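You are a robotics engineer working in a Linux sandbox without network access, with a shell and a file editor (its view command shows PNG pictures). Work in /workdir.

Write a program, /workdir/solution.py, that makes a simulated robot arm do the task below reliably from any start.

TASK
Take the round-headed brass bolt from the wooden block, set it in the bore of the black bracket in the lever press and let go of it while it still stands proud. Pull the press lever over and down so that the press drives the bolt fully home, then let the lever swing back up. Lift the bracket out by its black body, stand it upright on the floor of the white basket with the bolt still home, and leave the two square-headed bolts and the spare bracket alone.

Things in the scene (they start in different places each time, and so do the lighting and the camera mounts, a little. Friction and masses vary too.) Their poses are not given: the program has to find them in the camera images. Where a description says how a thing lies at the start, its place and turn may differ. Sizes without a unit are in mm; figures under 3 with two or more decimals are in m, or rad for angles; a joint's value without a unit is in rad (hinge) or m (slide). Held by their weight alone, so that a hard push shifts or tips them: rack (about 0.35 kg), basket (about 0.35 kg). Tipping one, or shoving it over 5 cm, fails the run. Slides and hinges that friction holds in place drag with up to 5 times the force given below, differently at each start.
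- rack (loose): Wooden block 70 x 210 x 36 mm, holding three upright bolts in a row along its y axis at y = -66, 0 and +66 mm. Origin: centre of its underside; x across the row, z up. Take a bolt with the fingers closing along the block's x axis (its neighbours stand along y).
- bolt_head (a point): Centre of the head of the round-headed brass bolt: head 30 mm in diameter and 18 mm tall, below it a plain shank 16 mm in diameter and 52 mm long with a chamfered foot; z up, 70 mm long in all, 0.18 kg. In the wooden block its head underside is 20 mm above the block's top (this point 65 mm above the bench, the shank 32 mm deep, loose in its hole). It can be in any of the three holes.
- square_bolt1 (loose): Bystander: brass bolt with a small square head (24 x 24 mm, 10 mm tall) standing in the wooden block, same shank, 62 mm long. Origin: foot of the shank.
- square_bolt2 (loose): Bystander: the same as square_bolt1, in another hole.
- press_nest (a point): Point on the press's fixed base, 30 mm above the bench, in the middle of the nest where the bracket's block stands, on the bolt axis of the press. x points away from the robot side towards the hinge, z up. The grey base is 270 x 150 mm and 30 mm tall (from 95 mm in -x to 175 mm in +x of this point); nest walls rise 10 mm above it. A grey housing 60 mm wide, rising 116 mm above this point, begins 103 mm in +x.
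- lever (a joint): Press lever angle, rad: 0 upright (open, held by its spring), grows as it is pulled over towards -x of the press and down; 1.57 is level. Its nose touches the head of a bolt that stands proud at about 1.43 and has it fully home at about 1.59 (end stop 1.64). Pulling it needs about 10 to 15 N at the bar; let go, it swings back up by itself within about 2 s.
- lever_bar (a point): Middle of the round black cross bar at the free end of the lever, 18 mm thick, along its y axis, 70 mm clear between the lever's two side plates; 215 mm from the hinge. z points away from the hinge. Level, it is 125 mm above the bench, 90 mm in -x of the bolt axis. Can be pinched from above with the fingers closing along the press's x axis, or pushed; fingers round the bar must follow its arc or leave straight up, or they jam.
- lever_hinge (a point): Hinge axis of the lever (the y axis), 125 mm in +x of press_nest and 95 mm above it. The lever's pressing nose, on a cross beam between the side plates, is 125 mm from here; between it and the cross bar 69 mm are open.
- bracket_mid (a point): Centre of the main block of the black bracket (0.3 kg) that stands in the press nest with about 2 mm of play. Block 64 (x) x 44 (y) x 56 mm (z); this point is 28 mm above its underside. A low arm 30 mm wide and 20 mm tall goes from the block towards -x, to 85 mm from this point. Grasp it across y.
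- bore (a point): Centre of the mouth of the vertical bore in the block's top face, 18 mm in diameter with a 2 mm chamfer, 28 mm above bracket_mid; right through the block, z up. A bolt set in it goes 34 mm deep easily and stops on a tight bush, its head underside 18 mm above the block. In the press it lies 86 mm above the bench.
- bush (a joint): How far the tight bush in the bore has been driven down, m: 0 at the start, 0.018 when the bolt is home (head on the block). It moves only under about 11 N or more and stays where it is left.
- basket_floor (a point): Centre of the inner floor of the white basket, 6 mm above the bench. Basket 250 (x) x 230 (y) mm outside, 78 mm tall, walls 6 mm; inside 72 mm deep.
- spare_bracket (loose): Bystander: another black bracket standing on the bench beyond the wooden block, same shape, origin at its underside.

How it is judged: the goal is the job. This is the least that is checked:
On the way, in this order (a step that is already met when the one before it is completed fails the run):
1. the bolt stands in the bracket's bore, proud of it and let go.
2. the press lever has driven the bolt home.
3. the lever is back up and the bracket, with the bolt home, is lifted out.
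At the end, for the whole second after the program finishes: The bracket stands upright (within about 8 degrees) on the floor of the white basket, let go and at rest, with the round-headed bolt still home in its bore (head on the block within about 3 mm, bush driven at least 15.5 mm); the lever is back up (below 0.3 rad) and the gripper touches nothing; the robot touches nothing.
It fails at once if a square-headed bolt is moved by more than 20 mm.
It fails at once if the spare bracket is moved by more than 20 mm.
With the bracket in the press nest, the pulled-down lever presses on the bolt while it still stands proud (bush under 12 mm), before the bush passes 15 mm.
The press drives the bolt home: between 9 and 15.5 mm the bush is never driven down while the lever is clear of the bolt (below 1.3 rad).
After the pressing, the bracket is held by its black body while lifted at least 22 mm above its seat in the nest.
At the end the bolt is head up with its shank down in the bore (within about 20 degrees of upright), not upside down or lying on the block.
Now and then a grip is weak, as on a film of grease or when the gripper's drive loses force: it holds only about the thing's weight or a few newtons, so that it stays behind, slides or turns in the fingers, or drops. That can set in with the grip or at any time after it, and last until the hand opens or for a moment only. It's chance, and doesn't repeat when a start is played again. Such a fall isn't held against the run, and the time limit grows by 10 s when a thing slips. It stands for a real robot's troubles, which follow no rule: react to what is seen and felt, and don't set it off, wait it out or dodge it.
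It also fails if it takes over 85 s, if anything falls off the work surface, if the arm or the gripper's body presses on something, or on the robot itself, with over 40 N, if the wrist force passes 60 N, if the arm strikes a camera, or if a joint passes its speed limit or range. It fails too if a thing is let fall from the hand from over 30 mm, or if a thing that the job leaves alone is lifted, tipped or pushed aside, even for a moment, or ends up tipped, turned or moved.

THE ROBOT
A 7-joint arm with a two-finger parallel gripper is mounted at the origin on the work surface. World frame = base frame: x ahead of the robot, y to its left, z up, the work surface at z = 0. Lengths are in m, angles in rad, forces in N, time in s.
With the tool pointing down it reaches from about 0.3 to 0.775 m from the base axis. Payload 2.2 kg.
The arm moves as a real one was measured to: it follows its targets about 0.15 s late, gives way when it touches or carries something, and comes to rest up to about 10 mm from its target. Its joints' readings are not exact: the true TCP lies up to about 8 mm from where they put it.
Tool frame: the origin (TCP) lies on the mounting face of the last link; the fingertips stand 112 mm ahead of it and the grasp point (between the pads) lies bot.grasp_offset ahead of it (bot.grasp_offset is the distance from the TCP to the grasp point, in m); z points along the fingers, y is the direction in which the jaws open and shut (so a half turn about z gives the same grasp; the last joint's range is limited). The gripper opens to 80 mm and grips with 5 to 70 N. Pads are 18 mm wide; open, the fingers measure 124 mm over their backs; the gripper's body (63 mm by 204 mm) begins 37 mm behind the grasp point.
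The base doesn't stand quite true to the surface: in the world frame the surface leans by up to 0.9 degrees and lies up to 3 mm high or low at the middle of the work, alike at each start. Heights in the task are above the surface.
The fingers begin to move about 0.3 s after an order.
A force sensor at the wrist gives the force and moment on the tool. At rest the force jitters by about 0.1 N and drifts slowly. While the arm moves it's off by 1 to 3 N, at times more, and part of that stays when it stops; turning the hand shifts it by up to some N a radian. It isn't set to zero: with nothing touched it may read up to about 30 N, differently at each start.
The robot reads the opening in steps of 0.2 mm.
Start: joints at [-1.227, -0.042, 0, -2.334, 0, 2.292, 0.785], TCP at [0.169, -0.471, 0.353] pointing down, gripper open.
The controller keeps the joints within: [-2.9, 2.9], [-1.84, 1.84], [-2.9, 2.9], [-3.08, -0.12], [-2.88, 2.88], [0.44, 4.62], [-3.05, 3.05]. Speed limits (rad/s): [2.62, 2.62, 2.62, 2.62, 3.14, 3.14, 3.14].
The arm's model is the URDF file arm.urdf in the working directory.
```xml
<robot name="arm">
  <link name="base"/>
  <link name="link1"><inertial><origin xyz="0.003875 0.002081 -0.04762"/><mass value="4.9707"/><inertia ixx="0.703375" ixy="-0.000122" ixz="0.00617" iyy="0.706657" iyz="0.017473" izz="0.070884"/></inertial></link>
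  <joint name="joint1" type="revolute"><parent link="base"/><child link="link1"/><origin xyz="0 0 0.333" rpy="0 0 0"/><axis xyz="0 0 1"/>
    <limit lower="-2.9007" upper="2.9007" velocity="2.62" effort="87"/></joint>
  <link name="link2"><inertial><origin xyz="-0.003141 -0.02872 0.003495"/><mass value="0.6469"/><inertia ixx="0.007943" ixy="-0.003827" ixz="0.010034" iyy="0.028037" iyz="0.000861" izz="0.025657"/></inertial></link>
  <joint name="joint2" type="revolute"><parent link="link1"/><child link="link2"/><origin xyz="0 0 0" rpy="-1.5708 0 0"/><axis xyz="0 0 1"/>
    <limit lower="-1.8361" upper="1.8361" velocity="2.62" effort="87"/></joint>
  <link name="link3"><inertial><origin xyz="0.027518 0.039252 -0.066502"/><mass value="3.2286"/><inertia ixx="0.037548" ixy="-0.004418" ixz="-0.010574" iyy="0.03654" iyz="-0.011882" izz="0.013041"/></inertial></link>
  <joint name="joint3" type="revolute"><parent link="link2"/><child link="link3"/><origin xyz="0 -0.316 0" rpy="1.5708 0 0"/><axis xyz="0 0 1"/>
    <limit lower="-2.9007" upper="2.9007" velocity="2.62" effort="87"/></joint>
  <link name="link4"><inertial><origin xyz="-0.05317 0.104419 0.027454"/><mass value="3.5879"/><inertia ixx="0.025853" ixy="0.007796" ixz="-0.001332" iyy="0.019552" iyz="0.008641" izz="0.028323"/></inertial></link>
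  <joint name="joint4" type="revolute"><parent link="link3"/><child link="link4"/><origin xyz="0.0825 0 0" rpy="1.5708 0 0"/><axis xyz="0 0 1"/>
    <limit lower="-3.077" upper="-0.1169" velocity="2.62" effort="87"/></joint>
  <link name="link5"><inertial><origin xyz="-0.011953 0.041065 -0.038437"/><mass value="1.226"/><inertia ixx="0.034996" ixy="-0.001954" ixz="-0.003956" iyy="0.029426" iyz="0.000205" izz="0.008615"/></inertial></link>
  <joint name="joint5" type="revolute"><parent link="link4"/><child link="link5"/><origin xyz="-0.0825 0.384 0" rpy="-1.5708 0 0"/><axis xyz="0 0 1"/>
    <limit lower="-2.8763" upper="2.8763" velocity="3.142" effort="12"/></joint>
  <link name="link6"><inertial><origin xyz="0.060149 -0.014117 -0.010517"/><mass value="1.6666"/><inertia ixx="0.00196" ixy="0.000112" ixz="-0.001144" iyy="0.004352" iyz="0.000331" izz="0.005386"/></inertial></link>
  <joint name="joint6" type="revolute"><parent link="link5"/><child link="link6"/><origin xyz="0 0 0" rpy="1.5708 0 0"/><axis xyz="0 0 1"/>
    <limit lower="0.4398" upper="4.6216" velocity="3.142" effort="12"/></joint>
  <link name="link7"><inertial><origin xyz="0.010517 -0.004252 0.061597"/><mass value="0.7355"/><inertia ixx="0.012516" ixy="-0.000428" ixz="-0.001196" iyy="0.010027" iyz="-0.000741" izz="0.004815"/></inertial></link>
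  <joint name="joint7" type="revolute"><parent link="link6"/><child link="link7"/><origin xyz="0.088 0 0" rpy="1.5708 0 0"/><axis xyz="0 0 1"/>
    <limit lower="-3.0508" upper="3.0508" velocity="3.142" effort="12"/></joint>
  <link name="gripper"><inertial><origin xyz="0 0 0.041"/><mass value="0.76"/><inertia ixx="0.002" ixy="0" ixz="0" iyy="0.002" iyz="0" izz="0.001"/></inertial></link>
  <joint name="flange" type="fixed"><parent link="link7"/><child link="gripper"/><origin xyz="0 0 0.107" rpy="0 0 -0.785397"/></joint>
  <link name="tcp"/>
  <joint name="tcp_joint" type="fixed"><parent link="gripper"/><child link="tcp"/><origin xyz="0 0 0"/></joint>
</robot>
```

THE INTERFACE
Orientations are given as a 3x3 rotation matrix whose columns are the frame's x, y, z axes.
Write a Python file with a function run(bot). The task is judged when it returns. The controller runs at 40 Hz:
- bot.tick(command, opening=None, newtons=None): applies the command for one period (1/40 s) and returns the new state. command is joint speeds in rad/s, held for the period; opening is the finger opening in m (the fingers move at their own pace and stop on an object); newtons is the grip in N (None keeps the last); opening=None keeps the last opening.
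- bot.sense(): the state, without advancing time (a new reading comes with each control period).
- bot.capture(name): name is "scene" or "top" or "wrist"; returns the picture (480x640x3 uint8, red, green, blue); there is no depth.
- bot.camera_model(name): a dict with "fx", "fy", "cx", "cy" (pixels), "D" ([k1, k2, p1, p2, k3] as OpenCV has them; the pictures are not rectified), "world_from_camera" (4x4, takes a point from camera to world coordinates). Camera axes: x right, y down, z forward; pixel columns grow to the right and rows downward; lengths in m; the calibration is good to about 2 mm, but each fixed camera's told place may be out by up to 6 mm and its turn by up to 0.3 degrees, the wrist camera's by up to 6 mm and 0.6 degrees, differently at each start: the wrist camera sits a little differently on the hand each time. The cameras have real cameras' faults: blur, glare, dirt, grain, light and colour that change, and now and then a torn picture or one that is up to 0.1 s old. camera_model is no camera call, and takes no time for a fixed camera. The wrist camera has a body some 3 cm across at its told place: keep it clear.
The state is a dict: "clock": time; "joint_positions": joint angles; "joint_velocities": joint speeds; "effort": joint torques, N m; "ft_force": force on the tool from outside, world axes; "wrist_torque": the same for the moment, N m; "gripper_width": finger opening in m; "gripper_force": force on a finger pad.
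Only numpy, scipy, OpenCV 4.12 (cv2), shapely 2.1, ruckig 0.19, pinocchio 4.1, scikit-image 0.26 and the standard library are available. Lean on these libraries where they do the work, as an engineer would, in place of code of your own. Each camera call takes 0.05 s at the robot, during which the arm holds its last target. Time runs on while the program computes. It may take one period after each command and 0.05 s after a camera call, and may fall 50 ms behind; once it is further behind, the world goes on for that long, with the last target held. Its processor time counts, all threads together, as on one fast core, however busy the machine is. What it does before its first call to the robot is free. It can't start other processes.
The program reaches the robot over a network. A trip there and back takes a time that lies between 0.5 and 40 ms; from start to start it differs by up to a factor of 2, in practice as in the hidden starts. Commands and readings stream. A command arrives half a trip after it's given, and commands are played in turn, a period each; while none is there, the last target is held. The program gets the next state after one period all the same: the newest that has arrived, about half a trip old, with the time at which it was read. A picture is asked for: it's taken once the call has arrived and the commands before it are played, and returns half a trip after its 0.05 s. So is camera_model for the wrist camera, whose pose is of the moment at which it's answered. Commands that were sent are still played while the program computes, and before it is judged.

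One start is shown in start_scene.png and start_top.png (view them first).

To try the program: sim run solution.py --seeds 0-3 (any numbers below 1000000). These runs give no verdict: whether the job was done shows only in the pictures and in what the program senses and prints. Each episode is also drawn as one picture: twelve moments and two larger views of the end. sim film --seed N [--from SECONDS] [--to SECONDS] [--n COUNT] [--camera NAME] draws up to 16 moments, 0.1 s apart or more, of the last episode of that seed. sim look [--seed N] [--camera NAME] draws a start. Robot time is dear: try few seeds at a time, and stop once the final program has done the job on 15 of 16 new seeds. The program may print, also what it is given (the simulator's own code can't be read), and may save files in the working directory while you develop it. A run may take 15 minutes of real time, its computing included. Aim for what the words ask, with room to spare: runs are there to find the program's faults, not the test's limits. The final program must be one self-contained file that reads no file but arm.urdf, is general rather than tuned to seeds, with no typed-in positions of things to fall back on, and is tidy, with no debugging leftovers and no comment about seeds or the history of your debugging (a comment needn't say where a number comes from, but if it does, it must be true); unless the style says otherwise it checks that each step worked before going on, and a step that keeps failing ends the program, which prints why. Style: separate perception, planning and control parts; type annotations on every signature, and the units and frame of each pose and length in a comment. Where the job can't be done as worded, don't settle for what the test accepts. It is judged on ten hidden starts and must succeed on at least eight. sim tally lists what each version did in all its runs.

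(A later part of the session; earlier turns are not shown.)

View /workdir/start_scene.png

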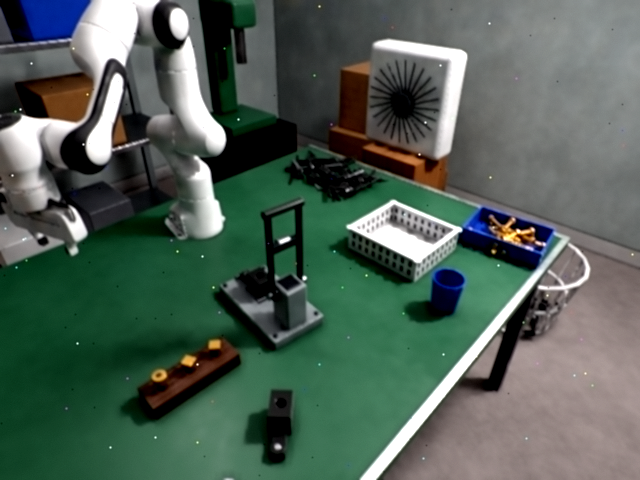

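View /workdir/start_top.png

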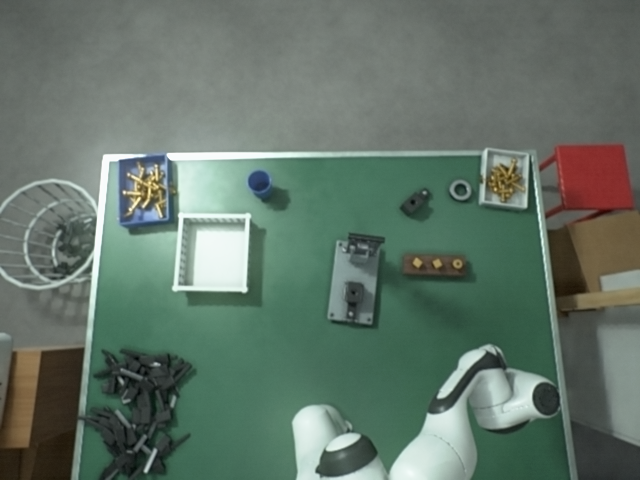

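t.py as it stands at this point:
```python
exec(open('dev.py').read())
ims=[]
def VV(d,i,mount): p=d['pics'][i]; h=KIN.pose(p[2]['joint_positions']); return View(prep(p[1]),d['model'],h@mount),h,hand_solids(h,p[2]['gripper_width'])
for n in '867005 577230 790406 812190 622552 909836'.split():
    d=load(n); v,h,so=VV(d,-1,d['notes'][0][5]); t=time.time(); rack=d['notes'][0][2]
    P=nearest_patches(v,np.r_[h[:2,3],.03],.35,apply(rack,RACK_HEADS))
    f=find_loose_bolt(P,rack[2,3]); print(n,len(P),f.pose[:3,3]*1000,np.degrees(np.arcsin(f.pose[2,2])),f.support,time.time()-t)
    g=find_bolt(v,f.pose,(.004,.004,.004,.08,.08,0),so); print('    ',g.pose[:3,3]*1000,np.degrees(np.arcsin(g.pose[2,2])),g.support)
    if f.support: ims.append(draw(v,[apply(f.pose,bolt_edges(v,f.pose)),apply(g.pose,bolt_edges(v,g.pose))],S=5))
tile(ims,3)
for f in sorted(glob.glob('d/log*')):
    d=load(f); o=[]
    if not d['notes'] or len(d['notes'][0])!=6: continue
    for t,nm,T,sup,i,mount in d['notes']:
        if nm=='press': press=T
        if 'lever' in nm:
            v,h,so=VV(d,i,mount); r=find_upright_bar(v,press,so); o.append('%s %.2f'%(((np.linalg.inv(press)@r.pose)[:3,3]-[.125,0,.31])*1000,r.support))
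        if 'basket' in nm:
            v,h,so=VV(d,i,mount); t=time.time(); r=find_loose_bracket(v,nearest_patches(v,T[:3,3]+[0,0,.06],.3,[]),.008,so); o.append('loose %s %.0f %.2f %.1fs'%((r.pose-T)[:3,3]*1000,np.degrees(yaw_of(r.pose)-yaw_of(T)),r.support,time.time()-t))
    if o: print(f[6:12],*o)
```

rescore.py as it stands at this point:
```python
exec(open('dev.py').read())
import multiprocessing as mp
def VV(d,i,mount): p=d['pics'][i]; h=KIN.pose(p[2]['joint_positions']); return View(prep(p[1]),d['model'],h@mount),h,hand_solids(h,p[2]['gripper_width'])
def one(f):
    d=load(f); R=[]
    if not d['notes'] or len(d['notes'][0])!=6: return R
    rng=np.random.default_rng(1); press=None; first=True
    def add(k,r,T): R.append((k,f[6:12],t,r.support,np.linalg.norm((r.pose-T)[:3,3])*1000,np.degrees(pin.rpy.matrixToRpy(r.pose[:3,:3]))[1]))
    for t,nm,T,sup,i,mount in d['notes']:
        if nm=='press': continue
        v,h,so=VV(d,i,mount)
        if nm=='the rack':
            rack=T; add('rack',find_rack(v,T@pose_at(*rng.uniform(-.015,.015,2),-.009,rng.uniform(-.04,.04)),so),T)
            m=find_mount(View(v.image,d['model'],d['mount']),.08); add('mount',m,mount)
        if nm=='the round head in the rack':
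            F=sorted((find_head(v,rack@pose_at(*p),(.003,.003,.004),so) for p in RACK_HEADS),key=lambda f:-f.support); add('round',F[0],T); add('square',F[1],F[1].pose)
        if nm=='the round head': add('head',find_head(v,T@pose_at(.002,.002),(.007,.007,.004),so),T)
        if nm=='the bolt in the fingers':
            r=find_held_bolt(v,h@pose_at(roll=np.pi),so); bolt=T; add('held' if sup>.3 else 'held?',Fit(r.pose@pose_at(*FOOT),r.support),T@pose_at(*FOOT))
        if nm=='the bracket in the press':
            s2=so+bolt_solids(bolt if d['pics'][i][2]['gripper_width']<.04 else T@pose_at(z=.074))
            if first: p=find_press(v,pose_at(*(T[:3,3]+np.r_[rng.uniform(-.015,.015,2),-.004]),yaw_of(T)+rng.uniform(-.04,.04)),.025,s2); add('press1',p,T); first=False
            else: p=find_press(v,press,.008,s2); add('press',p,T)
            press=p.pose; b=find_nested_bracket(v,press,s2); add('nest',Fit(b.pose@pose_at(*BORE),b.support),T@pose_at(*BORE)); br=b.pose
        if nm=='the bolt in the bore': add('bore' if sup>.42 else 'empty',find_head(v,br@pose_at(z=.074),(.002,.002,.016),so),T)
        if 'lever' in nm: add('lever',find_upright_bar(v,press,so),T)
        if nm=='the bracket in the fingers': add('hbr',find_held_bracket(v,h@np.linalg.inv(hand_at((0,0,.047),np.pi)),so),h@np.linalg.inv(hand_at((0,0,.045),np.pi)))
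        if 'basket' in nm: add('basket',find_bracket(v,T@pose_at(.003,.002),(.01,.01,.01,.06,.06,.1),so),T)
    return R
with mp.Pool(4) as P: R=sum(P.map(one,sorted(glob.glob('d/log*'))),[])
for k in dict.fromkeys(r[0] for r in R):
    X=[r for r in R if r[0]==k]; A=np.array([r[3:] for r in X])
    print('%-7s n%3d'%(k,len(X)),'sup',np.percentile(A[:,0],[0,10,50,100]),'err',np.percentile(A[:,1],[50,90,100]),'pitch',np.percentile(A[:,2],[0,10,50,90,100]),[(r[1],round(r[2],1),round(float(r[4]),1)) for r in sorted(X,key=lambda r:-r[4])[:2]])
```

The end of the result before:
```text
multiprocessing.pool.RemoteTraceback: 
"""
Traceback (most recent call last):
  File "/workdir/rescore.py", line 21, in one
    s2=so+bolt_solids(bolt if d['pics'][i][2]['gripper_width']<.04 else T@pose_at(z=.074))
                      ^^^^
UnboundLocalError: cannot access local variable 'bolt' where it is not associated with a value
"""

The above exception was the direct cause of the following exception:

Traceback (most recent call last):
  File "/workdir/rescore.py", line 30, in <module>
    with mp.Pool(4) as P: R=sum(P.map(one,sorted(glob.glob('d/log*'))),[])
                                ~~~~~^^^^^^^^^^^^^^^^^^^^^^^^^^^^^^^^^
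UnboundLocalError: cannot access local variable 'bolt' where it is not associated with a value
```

```bash
cd /workdir; sed -i 's/press=None; first=True/press=None; first=True; bolt=np.eye(4)/' rescore.py; OMP_NUM_THREADS=1 python rescore.py
```

```text
rack    n 29 sup [0.61 0.7  0.82 0.95] err [0.24 1.   1.32] pitch [-0.76 -0.49 -0.08  0.57  0.8 ] [('817114', 2.4, 1.3), ('578923', 2.3, 1.2)]
mount   n 29 sup [0.71 0.74 0.8  0.87] err [0.09 0.13 0.17] pitch [-0.08 -0.06 -0.03  0.02  0.04] [('623081', 2.5, 0.2), ('577230', 2.3, 0.1)]
round   n 29 sup [0.53 0.6  0.77 0.89] err [0.3  0.76 1.03] pitch [-0.63 -0.43 -0.11  0.28  0.52] [('817651', 2.4, 1.0), ('890532', 2.6, 0.9)]
square  n 29 sup [0.15 0.17 0.2  0.27] err [0. 0. 0.] pitch [-0.52 -0.47 -0.13  0.35  0.61] [('539167', 2.8, 0.0), ('577230', 2.5, 0.0)]
head    n 31 sup [0.47 0.59 0.73 0.88] err [0.25 0.74 1.15] pitch [-1.33 -0.65  0.05  0.61  0.99] [('617740', 3.8, 1.2), ('790406', 3.5, 0.9)]
held    n 51 sup [0.36 0.48 0.54 0.61] err [0.22 0.62 1.77] pitch [-2.13 -0.58  0.3   0.98  1.68] [('816936', 9.7, 1.8), ('816936', 8.4, 0.9)]
press1  n 27 sup [0.57 0.65 0.76 0.95] err [1.7  2.57 2.98] pitch [-1.55 -1.06 -0.52  0.51  1.01] [('817651', 8.6, 3.0), ('812190', 9.3, 2.8)]
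nest    n104 sup [0.53 0.61 0.69 0.89] err [0.19 0.41 1.94] pitch [-1.44 -0.97 -0.52  0.53  1.08] [('578923', 9.5, 1.9), ('817114', 13.6, 1.6)]
press   n 77 sup [0.49 0.63 0.75 0.92] err [1.72 2.72 3.38] pitch [-1.58 -1.05 -0.61  0.53  0.87] [('539167', 25.8, 3.4), ('867005', 48.1, 3.3)]
bore    n 50 sup [0.6  0.65 0.76 0.91] err [0.17 0.31 0.65] pitch [-1.   -0.8  -0.36  0.31  1.24] [('676506', 13.1, 0.6), ('676506', 25.4, 0.6)]
lever   n 50 sup [0.57 0.64 0.68 0.81] err [ 0.37  0.93 12.11] pitch [-0.91 -0.49  0.1   0.45  1.21] [('820871', 24.7, 12.1), ('617740', 15.9, 8.1)]
hbr     n 53 sup [0.29 0.36 0.46 0.59] err [ 2.3   3.72 16.27] pitch [-3.89 -1.72 -0.51  1.15  1.71] [('702955', 28.6, 16.3), ('738606', 32.7, 13.7)]
basket  n 23 sup [0.6  0.67 0.76 0.81] err [0.21 0.35 1.81] pitch [-1.74 -0.77 -0.16  0.73  1.51] [('539167', 35.9, 1.8), ('787970', 44.5, 0.4)]
empty   n  9 sup [0.13 0.17 0.2  0.25] err [0.92 1.96 2.09] pitch [-0.84 -0.8   0.32  0.75  0.91] [('812190', 9.7, 2.1), ('577230', 20.1, 1.9)]
held?   n  8 sup [0.17 0.2  0.24 0.37] err [13.75 23.39 25.91] pitch [-0.79 -0.69  0.3   3.65  8.33] [('909836', 8.5, 25.9), ('909836', 8.6, 22.3)]
```

```bash
cd /workdir; cat > t.py <<'E'
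exec(open('dev.py').read())
d=load('820871'); ims=[]
press=[n for n in d['notes'] if n[1]=='press'][2][2]
t,nm,T,sup,i,mount=[n for n in d['notes'] if 'lever' in n[1]][1]
p=d['pics'][i]; h=KIN.pose(p[2]['joint_positions']); v=View(prep(p[1]),d['model'],h@mount); so=hand_solids(h,p[2]['gripper_width'])
old=fit_edges
def fe(view,pieces,guess,spread):
    global PC; PC=pieces; return old(view,pieces,guess,spread)
fit_edges=fe
for pitch in (0,-.01,.01,.02):
    r=find_upright_bar(v,press@pose_at(pitch=pitch),so); print((r.pose-T)[:3,3]*1000,r.support,len(PC)); ims.append(draw(v,[apply(r.pose,PC)],(130,120,440,350),3))
tile(ims,2)
E
python t.py
```

View /workdir/m.png

```text
[-0.19  0.06 -0.  ] 0.6773114283483042 44
[-0.44  0.05  0.16] 0.6780217433855209 44
[ 0.07  0.07 -0.18] 0.6871260212061119 44
[ 0.21  0.16 -0.27] 0.6856274751492143 44
```

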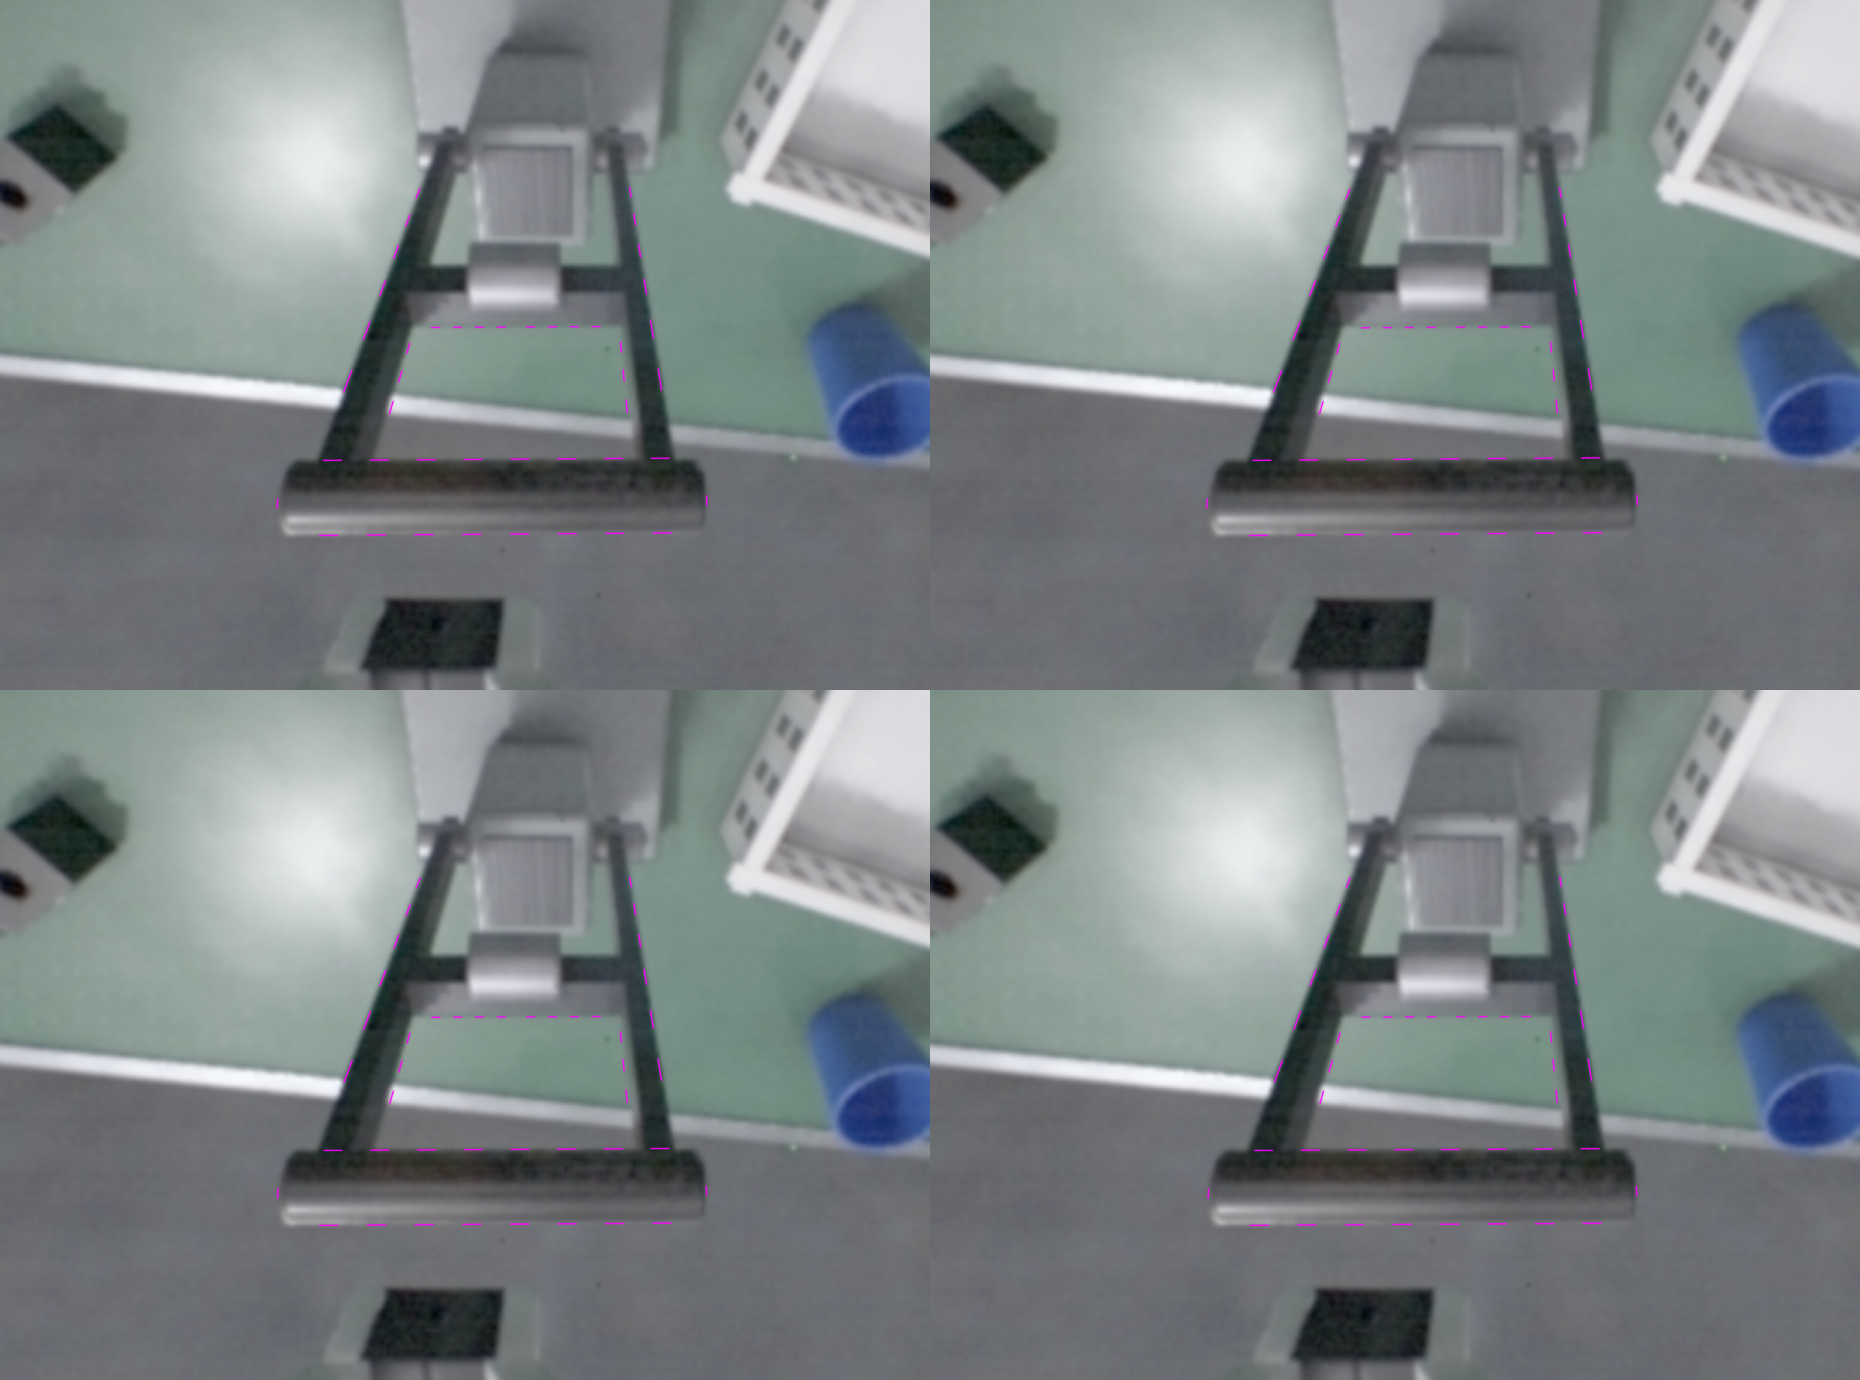

